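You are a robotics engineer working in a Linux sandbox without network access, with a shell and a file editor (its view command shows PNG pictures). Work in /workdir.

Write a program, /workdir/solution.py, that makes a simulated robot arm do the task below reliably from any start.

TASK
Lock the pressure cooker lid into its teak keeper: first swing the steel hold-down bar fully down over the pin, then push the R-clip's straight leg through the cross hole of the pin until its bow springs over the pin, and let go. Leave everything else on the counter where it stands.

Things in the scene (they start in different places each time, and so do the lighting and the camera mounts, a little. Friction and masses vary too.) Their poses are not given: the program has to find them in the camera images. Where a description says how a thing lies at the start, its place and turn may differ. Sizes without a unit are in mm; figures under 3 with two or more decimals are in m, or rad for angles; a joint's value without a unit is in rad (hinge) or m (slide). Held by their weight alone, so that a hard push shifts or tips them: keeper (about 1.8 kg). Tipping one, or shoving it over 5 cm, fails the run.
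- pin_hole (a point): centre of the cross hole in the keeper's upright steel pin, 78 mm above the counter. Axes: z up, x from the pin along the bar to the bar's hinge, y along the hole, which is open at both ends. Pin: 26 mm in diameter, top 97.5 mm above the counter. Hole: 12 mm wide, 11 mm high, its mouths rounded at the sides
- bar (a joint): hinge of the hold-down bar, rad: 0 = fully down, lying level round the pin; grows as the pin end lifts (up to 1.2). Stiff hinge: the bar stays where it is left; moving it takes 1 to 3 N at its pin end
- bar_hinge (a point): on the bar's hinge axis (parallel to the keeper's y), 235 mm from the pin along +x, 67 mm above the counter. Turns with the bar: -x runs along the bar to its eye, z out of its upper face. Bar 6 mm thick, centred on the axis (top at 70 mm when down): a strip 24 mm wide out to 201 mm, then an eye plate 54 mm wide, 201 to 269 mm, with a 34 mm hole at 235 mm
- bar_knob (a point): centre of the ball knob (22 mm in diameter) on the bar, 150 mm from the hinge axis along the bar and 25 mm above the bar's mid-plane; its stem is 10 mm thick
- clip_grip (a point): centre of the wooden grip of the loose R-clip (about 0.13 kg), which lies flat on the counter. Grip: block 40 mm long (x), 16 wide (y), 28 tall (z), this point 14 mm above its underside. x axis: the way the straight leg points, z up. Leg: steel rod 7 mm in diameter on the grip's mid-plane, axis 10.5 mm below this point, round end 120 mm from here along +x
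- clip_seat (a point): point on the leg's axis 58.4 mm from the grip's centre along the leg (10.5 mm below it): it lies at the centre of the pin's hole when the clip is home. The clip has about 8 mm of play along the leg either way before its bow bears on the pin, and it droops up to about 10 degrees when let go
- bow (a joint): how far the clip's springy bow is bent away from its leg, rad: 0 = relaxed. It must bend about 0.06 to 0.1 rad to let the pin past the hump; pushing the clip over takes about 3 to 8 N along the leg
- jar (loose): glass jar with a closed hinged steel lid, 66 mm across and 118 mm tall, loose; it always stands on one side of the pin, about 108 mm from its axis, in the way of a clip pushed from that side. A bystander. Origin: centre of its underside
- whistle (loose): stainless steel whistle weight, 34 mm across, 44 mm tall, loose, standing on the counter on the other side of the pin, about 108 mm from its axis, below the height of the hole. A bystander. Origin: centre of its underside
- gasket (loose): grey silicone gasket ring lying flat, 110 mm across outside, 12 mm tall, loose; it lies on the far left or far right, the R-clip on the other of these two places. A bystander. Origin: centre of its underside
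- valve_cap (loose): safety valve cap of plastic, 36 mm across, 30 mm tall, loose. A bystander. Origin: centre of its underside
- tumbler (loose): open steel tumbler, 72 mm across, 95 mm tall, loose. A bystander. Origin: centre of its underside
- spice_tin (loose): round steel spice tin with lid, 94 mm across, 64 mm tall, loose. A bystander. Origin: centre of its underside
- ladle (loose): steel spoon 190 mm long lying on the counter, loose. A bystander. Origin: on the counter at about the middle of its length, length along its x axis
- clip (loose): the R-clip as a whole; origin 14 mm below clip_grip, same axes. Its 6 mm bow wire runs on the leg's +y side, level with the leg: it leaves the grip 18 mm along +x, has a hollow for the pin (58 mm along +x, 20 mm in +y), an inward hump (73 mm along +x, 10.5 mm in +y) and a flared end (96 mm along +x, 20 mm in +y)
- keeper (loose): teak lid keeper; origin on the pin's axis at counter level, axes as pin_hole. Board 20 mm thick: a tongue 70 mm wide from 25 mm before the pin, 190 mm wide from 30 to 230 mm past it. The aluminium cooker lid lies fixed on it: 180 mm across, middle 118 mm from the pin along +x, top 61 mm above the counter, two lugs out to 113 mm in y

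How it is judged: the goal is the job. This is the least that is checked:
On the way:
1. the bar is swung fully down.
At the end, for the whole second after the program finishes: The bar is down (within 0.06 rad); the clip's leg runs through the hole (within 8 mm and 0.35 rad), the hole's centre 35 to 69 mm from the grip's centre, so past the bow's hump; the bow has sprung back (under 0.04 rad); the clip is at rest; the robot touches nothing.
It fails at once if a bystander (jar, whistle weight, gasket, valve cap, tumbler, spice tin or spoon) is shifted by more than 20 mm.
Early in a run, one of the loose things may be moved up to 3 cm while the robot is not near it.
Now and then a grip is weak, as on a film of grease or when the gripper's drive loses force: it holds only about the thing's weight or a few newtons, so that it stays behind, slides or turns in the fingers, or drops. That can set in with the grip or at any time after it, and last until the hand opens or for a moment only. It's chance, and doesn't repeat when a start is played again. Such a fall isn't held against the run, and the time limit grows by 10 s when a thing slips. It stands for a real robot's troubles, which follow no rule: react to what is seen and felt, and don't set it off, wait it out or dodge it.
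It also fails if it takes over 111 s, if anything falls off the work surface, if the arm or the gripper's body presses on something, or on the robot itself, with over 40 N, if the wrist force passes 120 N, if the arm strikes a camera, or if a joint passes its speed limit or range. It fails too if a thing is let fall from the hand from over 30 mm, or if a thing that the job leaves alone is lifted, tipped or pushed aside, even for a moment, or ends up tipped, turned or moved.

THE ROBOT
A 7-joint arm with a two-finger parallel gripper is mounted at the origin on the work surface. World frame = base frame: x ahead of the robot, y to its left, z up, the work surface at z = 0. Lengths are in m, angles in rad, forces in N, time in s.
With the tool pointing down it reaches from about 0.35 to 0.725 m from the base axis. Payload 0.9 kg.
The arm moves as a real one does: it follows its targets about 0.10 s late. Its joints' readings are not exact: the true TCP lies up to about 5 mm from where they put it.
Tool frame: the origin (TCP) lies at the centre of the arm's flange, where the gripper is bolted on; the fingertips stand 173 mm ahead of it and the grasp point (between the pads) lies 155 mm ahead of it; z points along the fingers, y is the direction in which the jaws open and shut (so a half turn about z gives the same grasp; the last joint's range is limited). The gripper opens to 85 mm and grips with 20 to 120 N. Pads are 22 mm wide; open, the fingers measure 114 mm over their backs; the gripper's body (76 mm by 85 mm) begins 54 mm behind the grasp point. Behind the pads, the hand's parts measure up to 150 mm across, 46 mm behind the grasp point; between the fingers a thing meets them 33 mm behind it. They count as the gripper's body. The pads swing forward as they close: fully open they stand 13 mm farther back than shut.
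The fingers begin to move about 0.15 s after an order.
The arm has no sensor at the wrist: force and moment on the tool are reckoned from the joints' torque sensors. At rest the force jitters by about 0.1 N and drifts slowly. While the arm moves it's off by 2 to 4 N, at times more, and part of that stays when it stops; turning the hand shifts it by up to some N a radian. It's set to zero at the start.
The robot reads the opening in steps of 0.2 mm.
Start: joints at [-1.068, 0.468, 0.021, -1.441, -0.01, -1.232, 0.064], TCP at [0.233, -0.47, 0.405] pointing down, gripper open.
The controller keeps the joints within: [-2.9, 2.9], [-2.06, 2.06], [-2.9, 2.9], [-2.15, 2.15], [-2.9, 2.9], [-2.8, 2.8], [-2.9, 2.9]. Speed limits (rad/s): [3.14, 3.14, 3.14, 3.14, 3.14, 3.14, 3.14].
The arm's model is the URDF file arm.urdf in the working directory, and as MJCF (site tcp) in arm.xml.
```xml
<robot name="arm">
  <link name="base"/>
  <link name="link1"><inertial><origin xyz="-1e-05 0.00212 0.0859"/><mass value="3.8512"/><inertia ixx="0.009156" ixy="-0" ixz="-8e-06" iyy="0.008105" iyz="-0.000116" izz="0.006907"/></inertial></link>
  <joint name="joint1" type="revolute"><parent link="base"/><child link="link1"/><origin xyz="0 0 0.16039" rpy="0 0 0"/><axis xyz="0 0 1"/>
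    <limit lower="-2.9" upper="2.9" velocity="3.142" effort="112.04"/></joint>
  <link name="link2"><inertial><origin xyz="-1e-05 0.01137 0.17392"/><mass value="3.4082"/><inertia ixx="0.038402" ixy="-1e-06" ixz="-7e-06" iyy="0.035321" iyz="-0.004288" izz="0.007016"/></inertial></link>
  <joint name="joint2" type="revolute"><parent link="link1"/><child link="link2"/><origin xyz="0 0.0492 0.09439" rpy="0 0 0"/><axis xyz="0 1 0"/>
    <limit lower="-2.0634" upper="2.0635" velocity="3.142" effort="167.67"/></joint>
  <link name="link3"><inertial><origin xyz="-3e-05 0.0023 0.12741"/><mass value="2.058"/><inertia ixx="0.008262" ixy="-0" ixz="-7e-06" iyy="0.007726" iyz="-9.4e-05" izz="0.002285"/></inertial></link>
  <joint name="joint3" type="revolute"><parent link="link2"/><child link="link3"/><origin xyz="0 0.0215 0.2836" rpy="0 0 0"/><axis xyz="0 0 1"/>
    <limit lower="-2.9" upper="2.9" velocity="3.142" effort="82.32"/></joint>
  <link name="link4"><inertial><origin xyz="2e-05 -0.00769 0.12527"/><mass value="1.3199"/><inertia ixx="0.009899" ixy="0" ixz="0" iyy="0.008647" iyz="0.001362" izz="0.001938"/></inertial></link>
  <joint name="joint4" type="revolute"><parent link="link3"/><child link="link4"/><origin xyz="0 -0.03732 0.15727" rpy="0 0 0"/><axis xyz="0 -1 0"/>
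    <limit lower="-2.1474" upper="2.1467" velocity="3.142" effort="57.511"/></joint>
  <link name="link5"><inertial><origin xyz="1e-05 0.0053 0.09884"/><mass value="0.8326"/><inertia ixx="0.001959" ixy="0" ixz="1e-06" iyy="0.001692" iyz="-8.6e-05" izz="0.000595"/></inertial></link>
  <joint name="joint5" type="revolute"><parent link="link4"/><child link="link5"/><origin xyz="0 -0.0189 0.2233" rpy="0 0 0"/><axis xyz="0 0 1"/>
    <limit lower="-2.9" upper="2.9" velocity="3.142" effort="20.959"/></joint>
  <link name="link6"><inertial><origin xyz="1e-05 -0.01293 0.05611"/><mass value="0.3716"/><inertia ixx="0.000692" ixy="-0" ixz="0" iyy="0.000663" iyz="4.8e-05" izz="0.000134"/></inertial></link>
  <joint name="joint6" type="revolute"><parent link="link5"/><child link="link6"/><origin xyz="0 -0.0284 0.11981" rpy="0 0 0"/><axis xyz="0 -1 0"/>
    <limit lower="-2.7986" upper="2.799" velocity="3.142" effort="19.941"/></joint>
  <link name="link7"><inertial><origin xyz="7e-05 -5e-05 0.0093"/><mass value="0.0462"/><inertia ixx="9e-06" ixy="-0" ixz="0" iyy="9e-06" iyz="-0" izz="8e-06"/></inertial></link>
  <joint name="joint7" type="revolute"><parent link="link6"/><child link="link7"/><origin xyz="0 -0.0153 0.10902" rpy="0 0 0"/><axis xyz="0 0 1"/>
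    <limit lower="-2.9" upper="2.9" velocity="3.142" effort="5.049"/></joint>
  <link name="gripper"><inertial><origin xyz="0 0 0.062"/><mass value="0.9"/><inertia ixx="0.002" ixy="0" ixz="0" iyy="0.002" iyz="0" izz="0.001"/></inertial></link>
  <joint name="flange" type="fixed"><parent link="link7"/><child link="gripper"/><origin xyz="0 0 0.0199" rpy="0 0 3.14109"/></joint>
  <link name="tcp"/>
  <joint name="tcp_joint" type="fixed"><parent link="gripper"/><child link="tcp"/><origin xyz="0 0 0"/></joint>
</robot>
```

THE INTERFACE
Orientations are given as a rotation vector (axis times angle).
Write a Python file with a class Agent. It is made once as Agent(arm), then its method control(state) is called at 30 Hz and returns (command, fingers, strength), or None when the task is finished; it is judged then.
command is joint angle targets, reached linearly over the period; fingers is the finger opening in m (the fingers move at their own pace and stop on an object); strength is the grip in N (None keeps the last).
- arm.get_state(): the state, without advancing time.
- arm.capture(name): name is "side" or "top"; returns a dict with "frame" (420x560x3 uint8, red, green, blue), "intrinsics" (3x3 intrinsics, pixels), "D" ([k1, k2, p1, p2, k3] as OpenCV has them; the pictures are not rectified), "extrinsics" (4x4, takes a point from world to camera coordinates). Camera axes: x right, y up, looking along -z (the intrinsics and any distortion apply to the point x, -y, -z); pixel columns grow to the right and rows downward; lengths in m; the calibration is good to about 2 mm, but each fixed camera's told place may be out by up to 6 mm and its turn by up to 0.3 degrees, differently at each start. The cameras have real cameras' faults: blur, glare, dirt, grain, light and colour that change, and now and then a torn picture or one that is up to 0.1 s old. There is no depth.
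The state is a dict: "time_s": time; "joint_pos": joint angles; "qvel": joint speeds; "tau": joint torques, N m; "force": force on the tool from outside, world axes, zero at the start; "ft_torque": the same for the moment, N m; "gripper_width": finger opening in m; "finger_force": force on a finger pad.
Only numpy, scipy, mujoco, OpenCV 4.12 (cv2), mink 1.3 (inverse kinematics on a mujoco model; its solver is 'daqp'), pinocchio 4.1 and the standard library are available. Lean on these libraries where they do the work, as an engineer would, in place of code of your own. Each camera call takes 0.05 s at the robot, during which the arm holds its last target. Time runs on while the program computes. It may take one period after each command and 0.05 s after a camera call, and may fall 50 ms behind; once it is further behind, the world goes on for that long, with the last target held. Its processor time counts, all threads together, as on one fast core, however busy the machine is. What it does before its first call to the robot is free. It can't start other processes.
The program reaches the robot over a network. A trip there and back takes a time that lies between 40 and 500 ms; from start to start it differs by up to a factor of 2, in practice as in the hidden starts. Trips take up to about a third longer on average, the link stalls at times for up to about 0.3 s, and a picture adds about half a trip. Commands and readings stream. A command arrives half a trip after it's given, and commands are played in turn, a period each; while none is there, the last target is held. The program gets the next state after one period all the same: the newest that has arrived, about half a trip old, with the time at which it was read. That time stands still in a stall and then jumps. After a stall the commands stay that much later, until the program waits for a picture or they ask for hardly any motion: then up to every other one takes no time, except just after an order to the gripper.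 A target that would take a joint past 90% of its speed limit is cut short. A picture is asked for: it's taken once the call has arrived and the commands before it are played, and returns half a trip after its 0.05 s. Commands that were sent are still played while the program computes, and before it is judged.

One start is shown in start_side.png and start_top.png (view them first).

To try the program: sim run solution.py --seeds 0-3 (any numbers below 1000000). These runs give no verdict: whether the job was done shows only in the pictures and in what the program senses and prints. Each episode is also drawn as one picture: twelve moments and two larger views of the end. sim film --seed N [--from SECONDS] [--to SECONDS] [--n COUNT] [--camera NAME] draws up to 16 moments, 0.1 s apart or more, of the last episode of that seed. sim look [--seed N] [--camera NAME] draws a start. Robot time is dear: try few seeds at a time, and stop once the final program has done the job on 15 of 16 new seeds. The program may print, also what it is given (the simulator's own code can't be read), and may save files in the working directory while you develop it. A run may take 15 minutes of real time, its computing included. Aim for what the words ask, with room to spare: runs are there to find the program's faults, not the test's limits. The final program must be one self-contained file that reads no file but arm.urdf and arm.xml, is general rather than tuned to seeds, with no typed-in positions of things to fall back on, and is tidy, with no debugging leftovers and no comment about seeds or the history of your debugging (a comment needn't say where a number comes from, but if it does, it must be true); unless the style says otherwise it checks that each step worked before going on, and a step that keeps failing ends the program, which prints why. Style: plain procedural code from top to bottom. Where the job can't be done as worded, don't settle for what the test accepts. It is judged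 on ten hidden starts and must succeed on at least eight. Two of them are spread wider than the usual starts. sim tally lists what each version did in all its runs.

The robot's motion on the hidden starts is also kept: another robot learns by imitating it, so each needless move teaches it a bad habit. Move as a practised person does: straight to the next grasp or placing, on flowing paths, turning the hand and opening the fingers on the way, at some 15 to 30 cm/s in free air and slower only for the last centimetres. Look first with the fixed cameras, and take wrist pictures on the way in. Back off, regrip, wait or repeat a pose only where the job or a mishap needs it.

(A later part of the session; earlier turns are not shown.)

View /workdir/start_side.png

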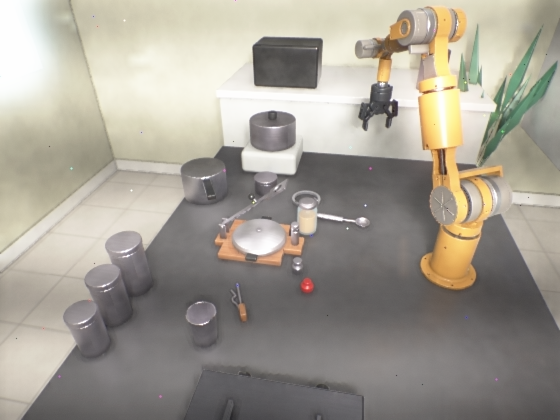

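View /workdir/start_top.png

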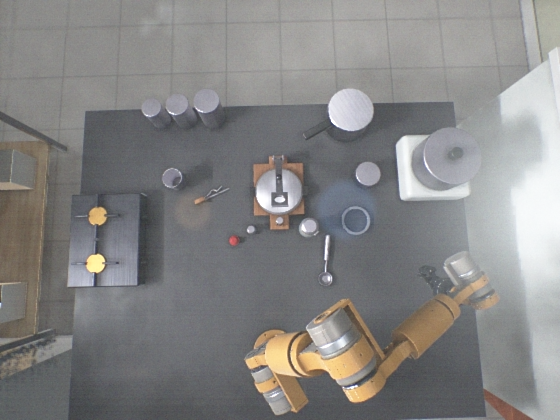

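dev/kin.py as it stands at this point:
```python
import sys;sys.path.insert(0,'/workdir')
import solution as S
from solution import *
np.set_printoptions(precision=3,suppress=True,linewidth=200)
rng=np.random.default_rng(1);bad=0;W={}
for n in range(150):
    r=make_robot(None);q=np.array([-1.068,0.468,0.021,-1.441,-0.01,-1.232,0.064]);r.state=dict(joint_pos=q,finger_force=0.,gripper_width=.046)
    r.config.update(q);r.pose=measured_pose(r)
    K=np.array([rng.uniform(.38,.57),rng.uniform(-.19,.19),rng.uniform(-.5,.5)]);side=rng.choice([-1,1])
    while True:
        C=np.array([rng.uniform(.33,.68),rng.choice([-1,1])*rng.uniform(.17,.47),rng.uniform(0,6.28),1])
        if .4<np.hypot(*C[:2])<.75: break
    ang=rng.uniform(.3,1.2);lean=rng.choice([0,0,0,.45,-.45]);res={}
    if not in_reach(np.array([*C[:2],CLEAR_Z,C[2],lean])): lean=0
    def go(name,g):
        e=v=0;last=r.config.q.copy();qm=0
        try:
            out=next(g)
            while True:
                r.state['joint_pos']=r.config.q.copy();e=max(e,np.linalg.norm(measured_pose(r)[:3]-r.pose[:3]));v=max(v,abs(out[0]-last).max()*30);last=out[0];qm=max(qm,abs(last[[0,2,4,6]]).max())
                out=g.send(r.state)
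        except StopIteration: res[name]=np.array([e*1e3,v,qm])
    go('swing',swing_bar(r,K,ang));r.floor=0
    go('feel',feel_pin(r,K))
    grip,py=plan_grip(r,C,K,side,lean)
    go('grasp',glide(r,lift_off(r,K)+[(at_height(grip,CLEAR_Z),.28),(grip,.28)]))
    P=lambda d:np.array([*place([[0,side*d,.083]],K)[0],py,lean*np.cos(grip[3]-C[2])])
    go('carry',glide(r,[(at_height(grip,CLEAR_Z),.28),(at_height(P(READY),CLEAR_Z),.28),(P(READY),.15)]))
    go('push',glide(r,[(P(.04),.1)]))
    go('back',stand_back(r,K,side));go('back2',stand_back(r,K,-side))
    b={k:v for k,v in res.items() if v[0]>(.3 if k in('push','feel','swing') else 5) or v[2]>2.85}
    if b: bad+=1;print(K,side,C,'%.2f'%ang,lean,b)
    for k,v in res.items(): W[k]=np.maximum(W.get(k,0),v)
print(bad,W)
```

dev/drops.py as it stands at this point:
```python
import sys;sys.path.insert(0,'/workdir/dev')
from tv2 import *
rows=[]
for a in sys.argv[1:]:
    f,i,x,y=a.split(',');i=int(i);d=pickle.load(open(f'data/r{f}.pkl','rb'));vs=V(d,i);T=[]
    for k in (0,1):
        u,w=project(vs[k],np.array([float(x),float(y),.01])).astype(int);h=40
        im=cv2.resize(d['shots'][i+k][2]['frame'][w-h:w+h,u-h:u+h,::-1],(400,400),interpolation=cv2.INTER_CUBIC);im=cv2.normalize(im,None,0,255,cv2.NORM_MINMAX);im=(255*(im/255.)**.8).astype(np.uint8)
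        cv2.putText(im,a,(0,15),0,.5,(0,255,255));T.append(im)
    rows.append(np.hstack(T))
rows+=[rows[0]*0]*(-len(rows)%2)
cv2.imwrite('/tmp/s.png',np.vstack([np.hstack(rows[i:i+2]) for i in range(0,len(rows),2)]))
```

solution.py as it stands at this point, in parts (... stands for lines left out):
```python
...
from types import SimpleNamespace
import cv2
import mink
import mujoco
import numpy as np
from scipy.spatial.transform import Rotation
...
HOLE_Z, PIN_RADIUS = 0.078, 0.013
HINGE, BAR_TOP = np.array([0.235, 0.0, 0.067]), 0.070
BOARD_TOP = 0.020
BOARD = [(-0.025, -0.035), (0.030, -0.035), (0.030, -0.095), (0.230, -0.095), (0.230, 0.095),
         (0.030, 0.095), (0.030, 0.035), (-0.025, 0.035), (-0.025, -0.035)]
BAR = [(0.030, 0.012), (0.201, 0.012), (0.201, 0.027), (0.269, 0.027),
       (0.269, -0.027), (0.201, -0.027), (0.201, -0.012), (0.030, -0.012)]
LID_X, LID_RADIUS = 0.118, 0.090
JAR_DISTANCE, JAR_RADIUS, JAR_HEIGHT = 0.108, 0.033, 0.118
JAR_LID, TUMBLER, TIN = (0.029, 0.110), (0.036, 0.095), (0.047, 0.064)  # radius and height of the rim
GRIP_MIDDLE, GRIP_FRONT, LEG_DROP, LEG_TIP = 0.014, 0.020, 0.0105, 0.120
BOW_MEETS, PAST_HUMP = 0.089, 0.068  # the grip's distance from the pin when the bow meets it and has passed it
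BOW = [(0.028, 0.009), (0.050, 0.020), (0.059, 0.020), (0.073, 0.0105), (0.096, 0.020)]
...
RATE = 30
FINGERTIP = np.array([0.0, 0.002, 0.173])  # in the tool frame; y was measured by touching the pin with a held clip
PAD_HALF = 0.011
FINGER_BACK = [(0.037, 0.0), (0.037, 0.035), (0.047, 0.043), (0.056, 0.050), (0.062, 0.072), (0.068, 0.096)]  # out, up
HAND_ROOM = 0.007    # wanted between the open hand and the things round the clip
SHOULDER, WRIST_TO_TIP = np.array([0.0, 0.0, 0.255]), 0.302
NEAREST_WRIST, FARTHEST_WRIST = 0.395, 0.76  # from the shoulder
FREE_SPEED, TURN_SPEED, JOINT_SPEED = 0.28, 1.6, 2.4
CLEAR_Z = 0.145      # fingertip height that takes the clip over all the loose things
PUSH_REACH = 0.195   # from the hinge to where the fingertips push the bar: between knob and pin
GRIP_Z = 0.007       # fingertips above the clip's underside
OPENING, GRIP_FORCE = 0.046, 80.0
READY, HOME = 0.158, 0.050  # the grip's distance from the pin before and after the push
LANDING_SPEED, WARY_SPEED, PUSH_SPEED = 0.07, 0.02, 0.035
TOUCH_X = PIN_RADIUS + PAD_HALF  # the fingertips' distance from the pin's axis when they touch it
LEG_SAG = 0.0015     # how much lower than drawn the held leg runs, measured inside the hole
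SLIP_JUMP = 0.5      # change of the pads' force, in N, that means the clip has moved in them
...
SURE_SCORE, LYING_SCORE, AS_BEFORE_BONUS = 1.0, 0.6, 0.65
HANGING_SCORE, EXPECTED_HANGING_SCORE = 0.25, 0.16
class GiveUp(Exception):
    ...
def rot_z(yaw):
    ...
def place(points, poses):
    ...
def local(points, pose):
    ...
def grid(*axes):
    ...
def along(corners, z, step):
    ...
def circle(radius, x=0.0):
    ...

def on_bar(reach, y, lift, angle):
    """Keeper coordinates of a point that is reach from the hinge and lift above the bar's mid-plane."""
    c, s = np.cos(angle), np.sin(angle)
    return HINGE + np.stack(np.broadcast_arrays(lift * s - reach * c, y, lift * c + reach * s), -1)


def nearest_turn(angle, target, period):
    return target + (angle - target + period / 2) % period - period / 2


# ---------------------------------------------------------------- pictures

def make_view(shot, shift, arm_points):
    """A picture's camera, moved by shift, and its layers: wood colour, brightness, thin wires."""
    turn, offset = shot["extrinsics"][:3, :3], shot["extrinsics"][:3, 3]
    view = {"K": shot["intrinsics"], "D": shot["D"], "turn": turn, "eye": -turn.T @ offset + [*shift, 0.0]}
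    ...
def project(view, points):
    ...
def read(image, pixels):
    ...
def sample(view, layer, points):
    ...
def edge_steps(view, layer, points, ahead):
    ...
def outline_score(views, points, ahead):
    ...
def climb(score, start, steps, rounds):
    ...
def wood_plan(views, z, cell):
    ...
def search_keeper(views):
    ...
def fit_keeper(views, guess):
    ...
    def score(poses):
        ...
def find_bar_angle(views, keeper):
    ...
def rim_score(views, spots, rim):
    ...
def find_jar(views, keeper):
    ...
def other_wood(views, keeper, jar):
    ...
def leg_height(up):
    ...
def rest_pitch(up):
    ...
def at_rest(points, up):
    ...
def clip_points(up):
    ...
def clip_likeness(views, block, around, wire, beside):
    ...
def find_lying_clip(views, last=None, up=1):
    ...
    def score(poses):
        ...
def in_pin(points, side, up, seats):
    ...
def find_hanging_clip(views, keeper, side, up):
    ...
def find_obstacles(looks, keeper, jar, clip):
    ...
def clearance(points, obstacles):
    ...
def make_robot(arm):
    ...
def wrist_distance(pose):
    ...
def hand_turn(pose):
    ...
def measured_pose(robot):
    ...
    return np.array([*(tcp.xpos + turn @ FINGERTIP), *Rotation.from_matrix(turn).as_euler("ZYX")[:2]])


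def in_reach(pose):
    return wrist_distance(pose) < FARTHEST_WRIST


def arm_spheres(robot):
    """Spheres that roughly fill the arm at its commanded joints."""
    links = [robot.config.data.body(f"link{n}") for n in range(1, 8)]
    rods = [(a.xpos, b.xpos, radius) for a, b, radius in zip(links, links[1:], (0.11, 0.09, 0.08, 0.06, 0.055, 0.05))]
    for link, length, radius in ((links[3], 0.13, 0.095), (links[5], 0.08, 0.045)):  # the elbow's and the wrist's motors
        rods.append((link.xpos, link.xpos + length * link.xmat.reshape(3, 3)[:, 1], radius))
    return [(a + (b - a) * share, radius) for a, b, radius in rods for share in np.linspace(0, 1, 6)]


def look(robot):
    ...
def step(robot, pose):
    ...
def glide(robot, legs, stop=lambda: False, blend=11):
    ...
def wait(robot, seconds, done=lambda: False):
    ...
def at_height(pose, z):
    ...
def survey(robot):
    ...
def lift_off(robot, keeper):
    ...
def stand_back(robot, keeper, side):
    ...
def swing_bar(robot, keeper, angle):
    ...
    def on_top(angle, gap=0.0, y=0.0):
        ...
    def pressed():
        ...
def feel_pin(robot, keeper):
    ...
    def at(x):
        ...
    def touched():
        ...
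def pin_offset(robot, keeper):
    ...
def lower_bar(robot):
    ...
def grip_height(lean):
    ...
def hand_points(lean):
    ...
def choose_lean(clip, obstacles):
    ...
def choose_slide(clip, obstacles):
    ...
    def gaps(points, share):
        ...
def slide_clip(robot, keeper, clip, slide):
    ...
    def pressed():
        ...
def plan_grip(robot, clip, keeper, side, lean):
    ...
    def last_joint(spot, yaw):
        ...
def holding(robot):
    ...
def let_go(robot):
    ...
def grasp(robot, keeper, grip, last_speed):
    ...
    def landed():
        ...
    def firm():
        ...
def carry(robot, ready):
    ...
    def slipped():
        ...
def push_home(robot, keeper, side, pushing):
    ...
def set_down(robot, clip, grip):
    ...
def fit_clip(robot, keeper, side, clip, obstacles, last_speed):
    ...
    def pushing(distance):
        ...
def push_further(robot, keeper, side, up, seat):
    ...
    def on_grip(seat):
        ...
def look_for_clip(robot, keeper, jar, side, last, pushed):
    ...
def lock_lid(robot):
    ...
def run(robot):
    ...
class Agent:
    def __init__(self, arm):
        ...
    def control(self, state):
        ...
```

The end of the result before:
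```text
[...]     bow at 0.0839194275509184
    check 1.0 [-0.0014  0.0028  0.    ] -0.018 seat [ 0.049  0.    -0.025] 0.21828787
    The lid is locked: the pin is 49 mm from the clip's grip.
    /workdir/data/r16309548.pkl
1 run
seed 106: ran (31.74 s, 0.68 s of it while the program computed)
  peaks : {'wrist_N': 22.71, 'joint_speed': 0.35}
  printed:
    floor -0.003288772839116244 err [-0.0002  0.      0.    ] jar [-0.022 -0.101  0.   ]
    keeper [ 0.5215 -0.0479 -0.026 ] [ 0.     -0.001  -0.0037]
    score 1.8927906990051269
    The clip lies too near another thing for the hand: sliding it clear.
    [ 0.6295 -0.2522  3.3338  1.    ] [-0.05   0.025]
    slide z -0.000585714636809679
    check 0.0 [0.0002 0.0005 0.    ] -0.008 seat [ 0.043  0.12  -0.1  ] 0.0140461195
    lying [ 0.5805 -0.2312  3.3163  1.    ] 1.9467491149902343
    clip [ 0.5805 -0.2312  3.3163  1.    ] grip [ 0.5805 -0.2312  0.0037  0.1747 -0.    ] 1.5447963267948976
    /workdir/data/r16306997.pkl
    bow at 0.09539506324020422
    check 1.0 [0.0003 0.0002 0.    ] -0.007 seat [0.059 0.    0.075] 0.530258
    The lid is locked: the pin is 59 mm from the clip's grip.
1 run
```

```bash
cd /workdir; grep -v '#DEV$' dev/work.py > solution.py; wc -l solution.py; awk 'length>130' solution.py | wc -l; sed -n '/-- the bar/,$p' solution.py
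```

```text
869 solution.py
0
# ---------------------------------------------------------------- the bar

def survey(robot):
    """Look, find the keeper, and make the two cameras agree on it. Returns the views and its pose."""
    for _ in range(4):
        views = look(robot)
        guess = search_keeper(views)
        (top, top_strength), (side, side_strength) = [fit_keeper([view], guess) for view in views]
        if np.all(abs(top - side) < [0.03, 0.035, 0.05]) and min(top_strength, side_strength) > 0.04:
            keeper = top + (side - top) * [0.5, 0.3, 0.4]
            for view, shift, seen in zip(views, robot.shifts, (top, side)):
                shift += (keeper - seen)[:2]
                view["eye"][:2] += (keeper - seen)[:2]
            return views, keeper
    raise GiveUp("the two cameras do not show the keeper alike")


def lift_off(robot, keeper):
    """The first legs of a path: up to the clear height, easing away from the pin if the fingertips are at it."""
    here, legs = robot.pose, []
    if np.linalg.norm(local(here[:3], keeper) - [TOUCH_X, 0, BAR_TOP]) < 0.025:
        here = here + [*(rot_z(keeper[2]) @ [0.010, 0, 0.002]), 0, 0]
        legs.append((here, 0.05))
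    return legs + [(at_height(here, max(here[2], CLEAR_Z)), FREE_SPEED)]


def stand_back(robot, keeper, side):
    """Lift the hand and take it out of the cameras' way: left of the keeper (side 1), right (-1) or before it (0)."""
    here = robot.pose
    x, y, _ = place([[-0.09, side * 0.21, 0]], keeper)[0]
    stretch = max(1.0, 0.37 / np.hypot(x, y))
    yaw = here[3] + np.arctan2(y, x) - np.arctan2(here[1], here[0])
    yield from glide(robot, lift_off(robot, keeper) + [([x * stretch, y * stretch, 0.21, yaw, 0.0], FREE_SPEED)])


def swing_bar(robot, keeper, angle):
    """Push the bar down along its arc with shut fingertips. Returns whether it met its stop."""
    yaw = nearest_turn(keeper[2], robot.pose[3] + robot.config.q[6], np.pi)

    def on_top(angle, gap=0.0, y=0.0):
        edge = PAD_HALF * min(1.0, angle / 0.4)  # a steep bar meets the pads' near edge
        pose = np.array([*place([on_bar(PUSH_REACH, y, 0.003 + gap, angle) + [edge, 0, 0]], keeper)[0], yaw, 0.0])
        while not in_reach(pose) and abs(pose[4]) < 0.5:
            pose[4] -= 0.01 * np.cos(yaw - keeper[2])
        return pose

    def pressed():
        return robot.state["finger_force"] > 3.0

    robot.fingers = 0.0
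    beside = on_top(angle, 0.04, np.clip(local(robot.pose[:3], keeper)[1], -0.07, 0.07))
    legs = [(at_height(beside, max(beside[2], CLEAR_Z)), FREE_SPEED), (on_top(angle, 0.025), FREE_SPEED)]
    legs += [(on_top(a), 0.16 if a > 0.15 else 0.08) for a in np.linspace(max(angle - 0.08, 0.03), 0.03, 8)]
    legs += [(at_height(on_top(0.0), BAR_TOP + z), speed) for z, speed in ((0.001, 0.025), (-0.004, 0.009), (-0.010, 0.004))]
    yield from glide(robot, legs, pressed)
    if not (yield from wait(robot, 0.8, pressed)):
        return False
    robot.floor = measured_pose(robot)[2] - BAR_TOP
    return abs(robot.floor) < 0.009


def feel_pin(robot, keeper):
    """Run the fingertips along the lowered bar up to the pin. Returns whether they touch it."""
    height = robot.floor + BAR_TOP + 0.004

    def at(x):
        return np.array([*place([[x, 0, height]], keeper)[0], robot.pose[3], 0.0])

    def touched():
        return robot.state["finger_force"] > 0.3 and measured_pose(robot)[2] > height - 0.002

    legs = [(at(HINGE[0] - PUSH_REACH - 0.001), 0.05), (at(TOUCH_X + 0.005), 0.025), (at(TOUCH_X - 0.018), 0.007)]
    yield from glide(robot, legs, touched, blend=5)
    return (yield from wait(robot, 0.8, touched))


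def pin_offset(robot, keeper):
    """The shift that takes the keeper's pose to where the fingertips now touch its pin."""
    return (local(measured_pose(robot)[:3], keeper)[0] - TOUCH_X) * rot_z(keeper[2])[:, 0]


def lower_bar(robot):
    """Swing the bar down and feel for the pin. Returns the views before and after, the keeper and the jar."""
    for _ in range(3):
        first_views, keeper = survey(robot)
        jar, angle = find_jar(first_views, keeper), find_bar_angle(first_views, keeper)
        if (yield from swing_bar(robot, keeper, angle)) and (yield from feel_pin(robot, keeper)):
            robot.shifts += pin_offset(robot, keeper)[:2]
            views = look(robot)  # a second look, as things may have been moved meanwhile
            robot.state = robot.arm.get_state()
            keeper = keeper + pin_offset(robot, keeper)  # the touch may have nudged it
            if np.linalg.norm((fit_keeper(views, keeper)[0] - keeper)[:2]) < 0.012:
                return first_views, views, keeper, jar
        print("The bar or the pin was not where it had been seen: looking again.")
        yield from stand_back(robot, keeper, -1)
    raise GiveUp("the bar could not be pressed down round the pin")


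# ---------------------------------------------------------------- the clip

def grip_height(lean):
    """Of the fingertips over the clip's lower face, such that the pads' corners clear the counter."""
    return GRIP_Z + PAD_HALF * abs(np.sin(lean))


def hand_points(lean):
    """The outline of the open hand on the clip's grip, in the clip's frame."""
    fingers = [(x, side * y, z) for x in (-0.013, 0, 0.013) for side in (1, -1) for y, z in FINGER_BACK]
    body = [(x, y, z) for x, y in circle(0.042) for z in (0.072, 0.10)]
    return Rotation.from_euler("y", lean).apply(fingers + body) + [0, 0, grip_height(lean)]


def choose_lean(clip, obstacles):
    """The least lean along the clip that leaves the hand room, or None."""
    for lean in (0.0, 0.15, -0.15, 0.3, -0.3):
        reachable = lean == 0 or in_reach(np.array([*clip[:2], CLEAR_Z, clip[2], lean]))
        if reachable and clearance(place(hand_points(lean), clip), obstacles) > HAND_ROOM:
            return lean
    return None


def choose_slide(clip, obstacles):
    """The shortest slide of the clip that gives the hand room and runs into nothing, or None."""
    slides = grid(*[np.arange(-0.07, 0.071, 0.005)] * 2)
    outline = np.vstack(clip_points(clip[3])[::2])

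    def gaps(points, share):
        return clearance(place(points, np.column_stack([clip[:2] + share * slides, np.full(len(slides), clip[2])])), obstacles)

    passes = np.minimum(gaps(outline, 0.5), gaps(outline, 1.0)) >= min(0.015, clearance(place(outline, clip), obstacles))
    good = slides[passes & (gaps(hand_points(0.0), 1.0) > HAND_ROOM + 0.010)]
    return good[np.linalg.norm(good, axis=1).argmin()] if len(good) else None


def slide_clip(robot, keeper, clip, slide):
    """Press on the clip's grip with shut fingertips, narrow side ahead, and slide it along the counter."""
    def pressed():
        return robot.state["finger_force"] > 2.0

    swing = np.arctan2(clip[1], clip[0]) - np.arctan2(robot.pose[1], robot.pose[0])
    yaw = nearest_turn(np.arctan2(slide[1], slide[0]), robot.pose[3] + swing + robot.config.q[6], np.pi)
    top = np.array([*clip[:2], robot.floor + 2 * GRIP_MIDDLE, yaw, 0.0])
    robot.fingers = 0.0
    legs = [(at_height(top, CLEAR_Z), FREE_SPEED), (at_height(top, top[2] + 0.025), FREE_SPEED),
            (at_height(top, top[2] + 0.002), 0.06), (at_height(top, top[2] - 0.003), 0.01)]
    yield from glide(robot, lift_off(robot, keeper) + legs, pressed)
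    if (yield from wait(robot, 0.8, pressed)) and measured_pose(robot)[2] < top[2] + 0.008:
        top[2] = measured_pose(robot)[2] - 0.001
        yield from glide(robot, [(top, 0.05), (top + [*slide, 0, 0, 0], 0.05)])
        clip[:2] += slide


def plan_grip(robot, clip, keeper, side, lean):
    """The hand's pose on the clip and its yaw at the pin, with the least turning of the last joint."""
    def last_joint(spot, yaw):
        swing = np.arctan2(spot[1], spot[0]) - np.arctan2(robot.pose[1], robot.pose[0])
        return robot.config.q[6] + swing - (yaw - robot.pose[3])

    beside_pin = place([[0, side * (READY + HOME) / 2, 0]], keeper)[0]
    options = []
    for half_turns, turns in grid(range(-5, 4), range(-2, 3)):
        grip_yaw = clip[2] + half_turns * np.pi
        push_yaw = keeper[2] - side * np.pi / 2 + (half_turns + 2 * turns) * np.pi
        at_clip, at_pin = last_joint(clip, grip_yaw), last_joint(beside_pin, push_yaw)
        overrun = max(0.0, max(abs(at_clip), abs(at_pin)) + abs(lean) - 2.6)
        options.append((abs(at_clip - robot.config.q[6]) + 1.5 * abs(at_pin - at_clip) + 100 * overrun, grip_yaw, push_yaw))
    _, grip_yaw, push_yaw = min(options)
    point = place(at_rest([[0.0, 0.0, grip_height(lean)]], clip[3]), clip)[0] + [0, 0, robot.floor]
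    return np.array([*point, grip_yaw, (lean + rest_pitch(clip[3])) * np.cos(grip_yaw - clip[2])]), push_yaw


def holding(robot):
    return 0.009 < robot.state["gripper_width"] < 0.019


def let_go(robot):
    robot.fingers = OPENING
    yield from wait(robot, 0.35)


def grasp(robot, keeper, grip, last_speed):
    """Go over the other things and down to the grip, and shut the fingers. Returns whether they hold the clip firmly."""
    def landed():
        return robot.state["finger_force"] > 3.0 and robot.state["gripper_width"] > OPENING - 0.003

    def firm():
        return holding(robot) and robot.state["finger_force"] > 0.8 * GRIP_FORCE

    robot.fingers, robot.strength = OPENING, GRIP_FORCE
    legs = lift_off(robot, keeper)
    legs += [(at_height(grip, CLEAR_Z), FREE_SPEED), (at_height(grip, grip[2] + 0.03), FREE_SPEED), (grip, last_speed)]
    if not (yield from glide(robot, legs, landed)):
        robot.fingers = 0.0
        yield from wait(robot, 2.0, lambda: firm() or landed())
    if landed():
        print("A finger came down on something.")
        robot.fingers, robot.landings = OPENING, robot.landings + 1
        if robot.landings > 1:
            yield from glide(robot, lift_off(robot, keeper))
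            raise GiveUp("something keeps the fingers from the clip")
        return False
    if firm():
        return True
    width = robot.state["gripper_width"]
    yield from let_go(robot)
    if 0.023 < width < 0.031:
        yield from glide(robot, lift_off(robot, keeper))
        raise GiveUp("the clip lies on its side, and cannot be gripped so as to go into the pin")
    print("The fingers did not get a firm hold of the clip.")
    return False


def carry(robot, ready):
    """Carry the clip to the ready pose. Returns whether it stayed put in the fingers.

    The pads' force is steady while the clip hangs free, and jumps when it slides or turns.
    """
    start, steady = robot.pose, []

    def slipped():
        force = robot.state["finger_force"]
        if not steady and measured_pose(robot)[2] > start[2] + 0.015:
            steady.append(force)
        return not holding(robot) or force < 0.8 * GRIP_FORCE or (bool(steady) and abs(force - steady[0]) > SLIP_JUMP)

    legs = [(at_height(start, start[2] + 0.012), 0.1), (at_height(start, CLEAR_Z), FREE_SPEED),
            (at_height(ready, CLEAR_Z), FREE_SPEED), (ready, 0.15)]
    return not (yield from glide(robot, legs, slipped))


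def push_home(robot, keeper, side, pushing):
    """Push the clip from the ready pose through the hole. Returns whether the leg went in.

    The keeper slides too easily for the wrist force to tell a miss. The pads' force tells of any touch,
    and if one comes before the leg is well in, a look shows whether the keeper is being shoved.
    The bow's first touch sets the depth.
    """
    distance, goal, speed = READY, HOME, 0.0
    carried, free, touch, at_bow = robot.state["finger_force"], None, None, []
    while distance > goal:
        speed = min(PUSH_SPEED, speed + 0.005, 0.006 + 6 * (distance - goal))
        distance -= speed / RATE
        yield from step(robot, pushing(distance))
        force, reached = robot.state["finger_force"], side * local(measured_pose(robot)[:3], keeper)[1]
        if not holding(robot) or (reached > LEG_TIP and abs(force - carried) > 2 * SLIP_JUMP):
            return False
        if free is None or reached > READY - 0.004:
            free = force
        elif reached > LEG_TIP - 0.008 and touch is None and abs(force - free) > 0.08:
            touch = reached
        elif reached < BOW_MEETS + 0.010:
            if at_bow and np.ptp(at_bow) <= 0.01 < np.ptp(at_bow + [force]):
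                goal = np.clip(HOME + reached - BOW_MEETS, HOME - 0.010, HOME + 0.005)
            at_bow.append(force)
        if touch is not None and distance < touch - 0.014:
            seen, _ = fit_keeper(look(robot), keeper)
            sideways, shoved, _ = abs(local([*seen[:2], 0.0], keeper))
            if sideways > 0.008 or shoved > 0.4 * (touch - distance):
                return False
            robot.state = robot.arm.get_state()
            speed, free, touch = 0.0, None, None
    return bool(at_bow) and np.ptp(at_bow) > 0.01


def set_down(robot, clip, grip):
    """Put a clip that has slipped in the fingers back where it lay.

    However far it has drooped, its tip meets the counter on the way and it pivots flat about that.
    """
    forward = rot_z(clip[2])[:, 0]
    arc = [grip + [*(LEG_TIP * ((1 - np.cos(a)) * forward + [0, 0, np.sin(a)])), 0, 0] for a in np.linspace(1.3, 0, 14)]
    if np.linalg.norm(robot.pose[:2] - grip[:2]) < 0.06:
        legs = [(pose, 0.12) for pose in arc[:-1] if pose[2] < robot.pose[2]]
    else:  # high enough for a clip that hangs straight down
        above = at_height(arc[0], CLEAR_Z + LEG_TIP - 0.01)
        while not in_reach(above) and above[2] > CLEAR_Z:
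            above[2] -= 0.01
        legs = [(at_height(robot.pose, above[2]), 0.2), (above, FREE_SPEED)] + [(pose, 0.12) for pose in arc[:-1]]
    yield from glide(robot, legs + [(grip, 0.04)], lambda: not holding(robot))


def fit_clip(robot, keeper, side, clip, obstacles, last_speed):
    """Take the clip from the counter, push it through the pin and let go. Returns "pushed", "missed" or "not tried"."""
    lean = choose_lean(clip, obstacles)
    if lean is None:
        slide = choose_slide(clip, obstacles)
        if slide is None:
            raise GiveUp("there is no room for the hand round the clip")
        print("The clip lies too near another thing for the hand: sliding it clear.")
        yield from slide_clip(robot, keeper, clip, slide)
        return "not tried"

    grip, push_yaw = plan_grip(robot, clip, keeper, side, lean)
    height = robot.floor + grip_height(lean) + HOLE_Z - leg_height(clip[3]) + LEG_SAG

    def pushing(distance):
        # Taking up the hole's play towards the bow lets the bow pass with the least bending.
        play = side * clip[3] * np.interp(distance, [BOW_MEETS - 0.012, BOW_MEETS + 0.003], [0.002, 0.0])
        return np.array([*place([[play, side * distance, height]], keeper)[0], push_yaw, lean * np.cos(grip[3] - clip[2])])

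    if not (yield from grasp(robot, keeper, grip, last_speed)):
        return "not tried"
    if not (yield from carry(robot, pushing(READY))):
        print("The clip slipped on the way.")
        outcome = "not tried"
    elif (yield from push_home(robot, keeper, side, pushing)):
        yield from let_go(robot)
        return "pushed"
    else:
        print("The leg did not go into the hole.")
        outcome = "missed"
        if holding(robot):
            yield from glide(robot, [(pushing(READY + 0.01), 0.06)])
    if holding(robot):
        yield from set_down(robot, clip, grip)
    yield from let_go(robot)
    return outcome


def push_further(robot, keeper, side, up, seat):
    """Take the clip that hangs short of home in the pin, push it home and let go."""
    heading = keeper[2] - side * np.pi / 2
    yaw = nearest_turn(heading, robot.pose[3] + robot.config.q[6], np.pi)

    def on_grip(seat):
        point = place(in_pin(np.array([[0, 0, GRIP_Z]]), side, up, [seat]), keeper)[0, 0]
        return np.array([*point[:2], point[2] + robot.floor, yaw + seat[2], -seat[1] * np.cos(yaw - heading)])

    if (yield from grasp(robot, keeper, on_grip(seat), LANDING_SPEED)):
        yield from glide(robot, [(on_grip([seat[0] - 0.005, 0, 0]), 0.02), (on_grip([HOME, 0, 0]), PUSH_SPEED)])
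        yield from let_go(robot)


def look_for_clip(robot, keeper, jar, side, last, pushed):
    """Get out of the way and look. Returns the views, the keeper, and the clip's seat in the pin or else its pose."""
    near = np.sign(local(robot.pose[:3], keeper)[1])
    may_hang = np.linalg.norm(robot.pose[:2] - keeper[:2]) < READY
    lookouts = [(near, SURE_SCORE), (-near, SURE_SCORE if pushed else LYING_SCORE)]
    if np.linalg.norm(robot.pose[:2] - last[:2]) < 0.06 and not pushed:
        # On its own half of the counter the side camera sees under the raised hand; else clear the top view.
        lookouts[0] = (None if last[1] > 0 else 0.0, SURE_SCORE)
    for lookout, needed in lookouts:
        yield from (glide(robot, lift_off(robot, keeper)) if lookout is None else stand_back(robot, keeper, lookout))
        views = look(robot)
        seen, _ = fit_keeper(views, search_keeper(views))
        clip_views = other_wood(views, seen, jar)
        seat, score = find_hanging_clip(clip_views, seen, side, last[3])
        if may_hang and score > (EXPECTED_HANGING_SCORE if pushed else HANGING_SCORE):
            return views, seen, seat, None
        clip, score = max((find_lying_clip(clip_views, last, up) for up in (1, -1)), key=lambda fit: fit[1])
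        if score > needed:
            return views, seen, None, clip
    raise GiveUp("the clip can be seen neither in the pin nor lying on the counter")


# ---------------------------------------------------------------- the job

def lock_lid(robot):
    first_views, views, keeper, jar = yield from lower_bar(robot)
    side = -np.sign(local(jar, keeper)[1])  # push from the side away from the jar

    clip, _ = find_lying_clip(other_wood(first_views, keeper, jar))
    clip, score = find_lying_clip(other_wood(views, keeper, jar), clip)
    outcome = "not tried"
    if score > SURE_SCORE:
        obstacles = find_obstacles([first_views, views], keeper, jar, clip)
        outcome = yield from fit_clip(robot, keeper, side, clip, obstacles, LANDING_SPEED)

    for tries_left in range(5, -1, -1):
        views, seen, seat, lying = yield from look_for_clip(robot, keeper, jar, side, clip, outcome == "pushed")
        if seat is not None and seat[0] < PAST_HUMP:
            print(f"The lid is locked: the pin is {1000 * seat[0]:.0f} mm from the clip's grip.")
            return
        if not tries_left:
            raise GiveUp("the clip could not be pushed home")
        if seat is not None:
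            print("The clip hangs short of home: pushing it further.")
            yield from push_further(robot, seen, side, clip[3], seat)
            outcome = "pushed"
            continue

        fell = np.linalg.norm(lying[:2] - clip[:2]) > 0.045
        if outcome != "not tried" or (fell and np.linalg.norm((seen - keeper)[:2]) > 0.005):
            print("The keeper may have shifted: feeling for the pin again.")
            _, _, keeper, jar = yield from lower_bar(robot)
        clip = lying
        obstacles = find_obstacles([first_views, views], keeper, jar, clip)
        outcome = yield from fit_clip(robot, keeper, side, clip, obstacles, WARY_SPEED if fell else LANDING_SPEED)


def run(robot):
    robot.config.update(robot.state["joint_pos"])
    robot.pose = measured_pose(robot)
    try:
        yield from lock_lid(robot)
    except GiveUp as reason:
        print(f"Giving up: {reason}.")


class Agent:
    def __init__(self, arm):
        self.robot = make_robot(arm)
        self.script = None

    def control(self, state):
        try:
            if self.script is None:
                self.robot.state = state
                self.script = run(self.robot)
                return next(self.script)
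            return self.script.send(state)
        except StopIteration:
            return None
```

```bash
cd /workdir; python - <<'E'
s=open('dev/work.py').read()
def rep(a,b):
    global s
    assert s.count(a)==1,(s.count(a),a)
    s=s.replace(a,b)
rep('''def arm_spheres(robot):''','''def middle_yaw(robot, spot):
    """The hand's yaw over a spot at which the last joint stands at about zero."""
    swing = np.arctan2(spot[1], spot[0]) - np.arctan2(robot.pose[1], robot.pose[0])
    return robot.pose[3] + robot.config.q[6] + swing


def easy_yaw(robot, spot, heading):
    """The heading, give or take half turns, that keeps the last joint nearest its middle over a spot."""
    middle = middle_yaw(robot, spot)
    return middle + (heading - middle + np.pi / 2) % np.pi - np.pi / 2


def arm_spheres(robot):''')
rep('''def nearest_turn(angle, target, period):
    return target + (angle - target + period / 2) % period - period / 2


''','')
rep("nearest_turn(keeper[2], robot.pose[3] + robot.config.q[6], np.pi)","easy_yaw(robot, keeper, keeper[2])")
rep('''    swing = np.arctan2(clip[1], clip[0]) - np.arctan2(robot.pose[1], robot.pose[0])
    yaw = nearest_turn(np.arctan2(slide[1], slide[0]), robot.pose[3] + swing + robot.config.q[6], np.pi)
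''','''    yaw = easy_yaw(robot, clip, np.arctan2(slide[1], slide[0]))
''')
rep("nearest_turn(heading, robot.pose[3] + robot.config.q[6], np.pi)","easy_yaw(robot, keeper, heading)")
rep('''    def last_joint(spot, yaw):
        swing = np.arctan2(spot[1], spot[0]) - np.arctan2(robot.pose[1], robot.pose[0])
        return robot.config.q[6] + swing - (yaw - robot.pose[3])

''','')
rep("last_joint(clip, grip_yaw), last_joint(beside_pin, push_yaw)","middle_yaw(robot, clip) - grip_yaw, middle_yaw(robot, beside_pin) - push_yaw")
rep("_, _, keeper, jar = yield","_, _, keeper, _ = yield")
rep('narrow side ahead, and slide it along the counter."""','narrow side ahead, slide it along the counter, and update clip."""')
open('dev/work.py','w').write(s)
E
grep -v '#DEV$' dev/work.py > solution.py; sed -i 's/\[0,0,0,.45,-.45\]/[0,0,0,.3,-.3]/; s/uniform(-.5,.5)/uniform(-.6,.6)/' dev/kin.py; python dev/kin.py; sim run solution.py --seeds 300-307 | sed 's/(forces smoothed.*limit)//'
```

```text
0 {'swing': array([0.   , 1.261, 1.054]), 'feel': array([0.   , 0.142, 0.918]), 'grasp': array([0.176, 2.39 , 2.189]), 'carry': array([0.176, 2.4  , 2.582]), 'push': array([0.173, 0.718, 2.582]), 'back': array([0.   , 1.189, 2.524]), 'back2': array([0.   , 1.15 , 2.516])}
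seed 300: ran (23.01 s, 0.28 s of it while the program computed)
  peaks : {'wrist_N': 25.24, 'joint_speed': 0.34}
  printed:
    The lid is locked: the pin is 61 mm from the clip's grip.
seed 301: ran (26.07 s, 0.33 s of it while the program computed)
  peaks : {'wrist_N': 30.59, 'joint_speed': 0.45}
  printed:
    The lid is locked: the pin is 61 mm from the clip's grip.
seed 302: ran (30.24 s, 1.01 s of it while the program computed)
  peaks : {'wrist_N': 38.06, 'joint_speed': 0.46}
  printed:
    The clip lies too near another thing for the hand: sliding it clear.
    The clip lies too near another thing for the hand: sliding it clear.
    The lid is locked: the pin is 45 mm from the clip's grip.
seed 303: ran (22.31 s, 0.26 s of it while the program computed)
  peaks : {'wrist_N': 18.49, 'joint_speed': 0.54}
  printed:
    The lid is locked: the pin is 57 mm from the clip's grip.
seed 304: ran (24.12 s, 0.26 s of it while the program computed)
  peaks : {'wrist_N': 22.23, 'joint_speed': 0.35}
  printed:
    The lid is locked: the pin is 47 mm from the clip's grip.
seed 305: ran (23.72 s, 0.26 s of it while the program computed)
  peaks : {'wrist_N': 23.4, 'joint_speed': 0.5}
  printed:
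    The lid is locked: the pin is 59 mm from the clip's grip.
seed 306: ran (24.32 s, 0.28 s of it while the program computed)
  peaks : {'wrist_N': 32.39, 'joint_speed': 0.35}
  printed:
    The lid is locked: the pin is 53 mm from the clip's grip.
seed 307: ran (23.56 s, 0.28 s of it while the program computed)
  peaks : {'wrist_N': 19.67, 'joint_speed': 0.32}
  printed:
    The lid is locked: the pin is 53 mm from the clip's grip.
seed 300 drawn, picture: /workdir/pics/film_135_300.png
seed 301 drawn, picture: /workdir/pics/film_135_301.png
seed 302 drawn, picture: /workdir/pics/film_135_302.png
seed 303 drawn, picture: /workdir/pics/film_135_303.png
seed 304 drawn, picture: /workdir/pics/film_135_304.png
seed 305 drawn, picture: /workdir/pics/film_135_305.png
seed 306 drawn, picture: /workdir/pics/film_135_306.png
seed 307 drawn, picture: /workdir/pics/film_135_307.png
8 run
```

View /workdir/pics/film_135_302.png

```bash
cd /workdir; cat > dev/ends.py <<'E'
import cv2,sys,numpy as np
T=[]
for f in sys.argv[1:]:
    i=cv2.imread(f)[790:1010,170:440];i=cv2.resize(i,None,fx=1.8,fy=1.8,interpolation=cv2.INTER_CUBIC);cv2.putText(i,f[-7:-4],(5,20),0,.7,(0,255,255),2);T.append(i)
T+=[T[0]*0]*(-len(T)%4)
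cv2.imwrite('/tmp/s.png',np.vstack([np.hstack(T[i:i+4]) for i in range(0,len(T),4)]))
E
python dev/ends.py pics/film_135_*.png
```

View /tmp/s.png

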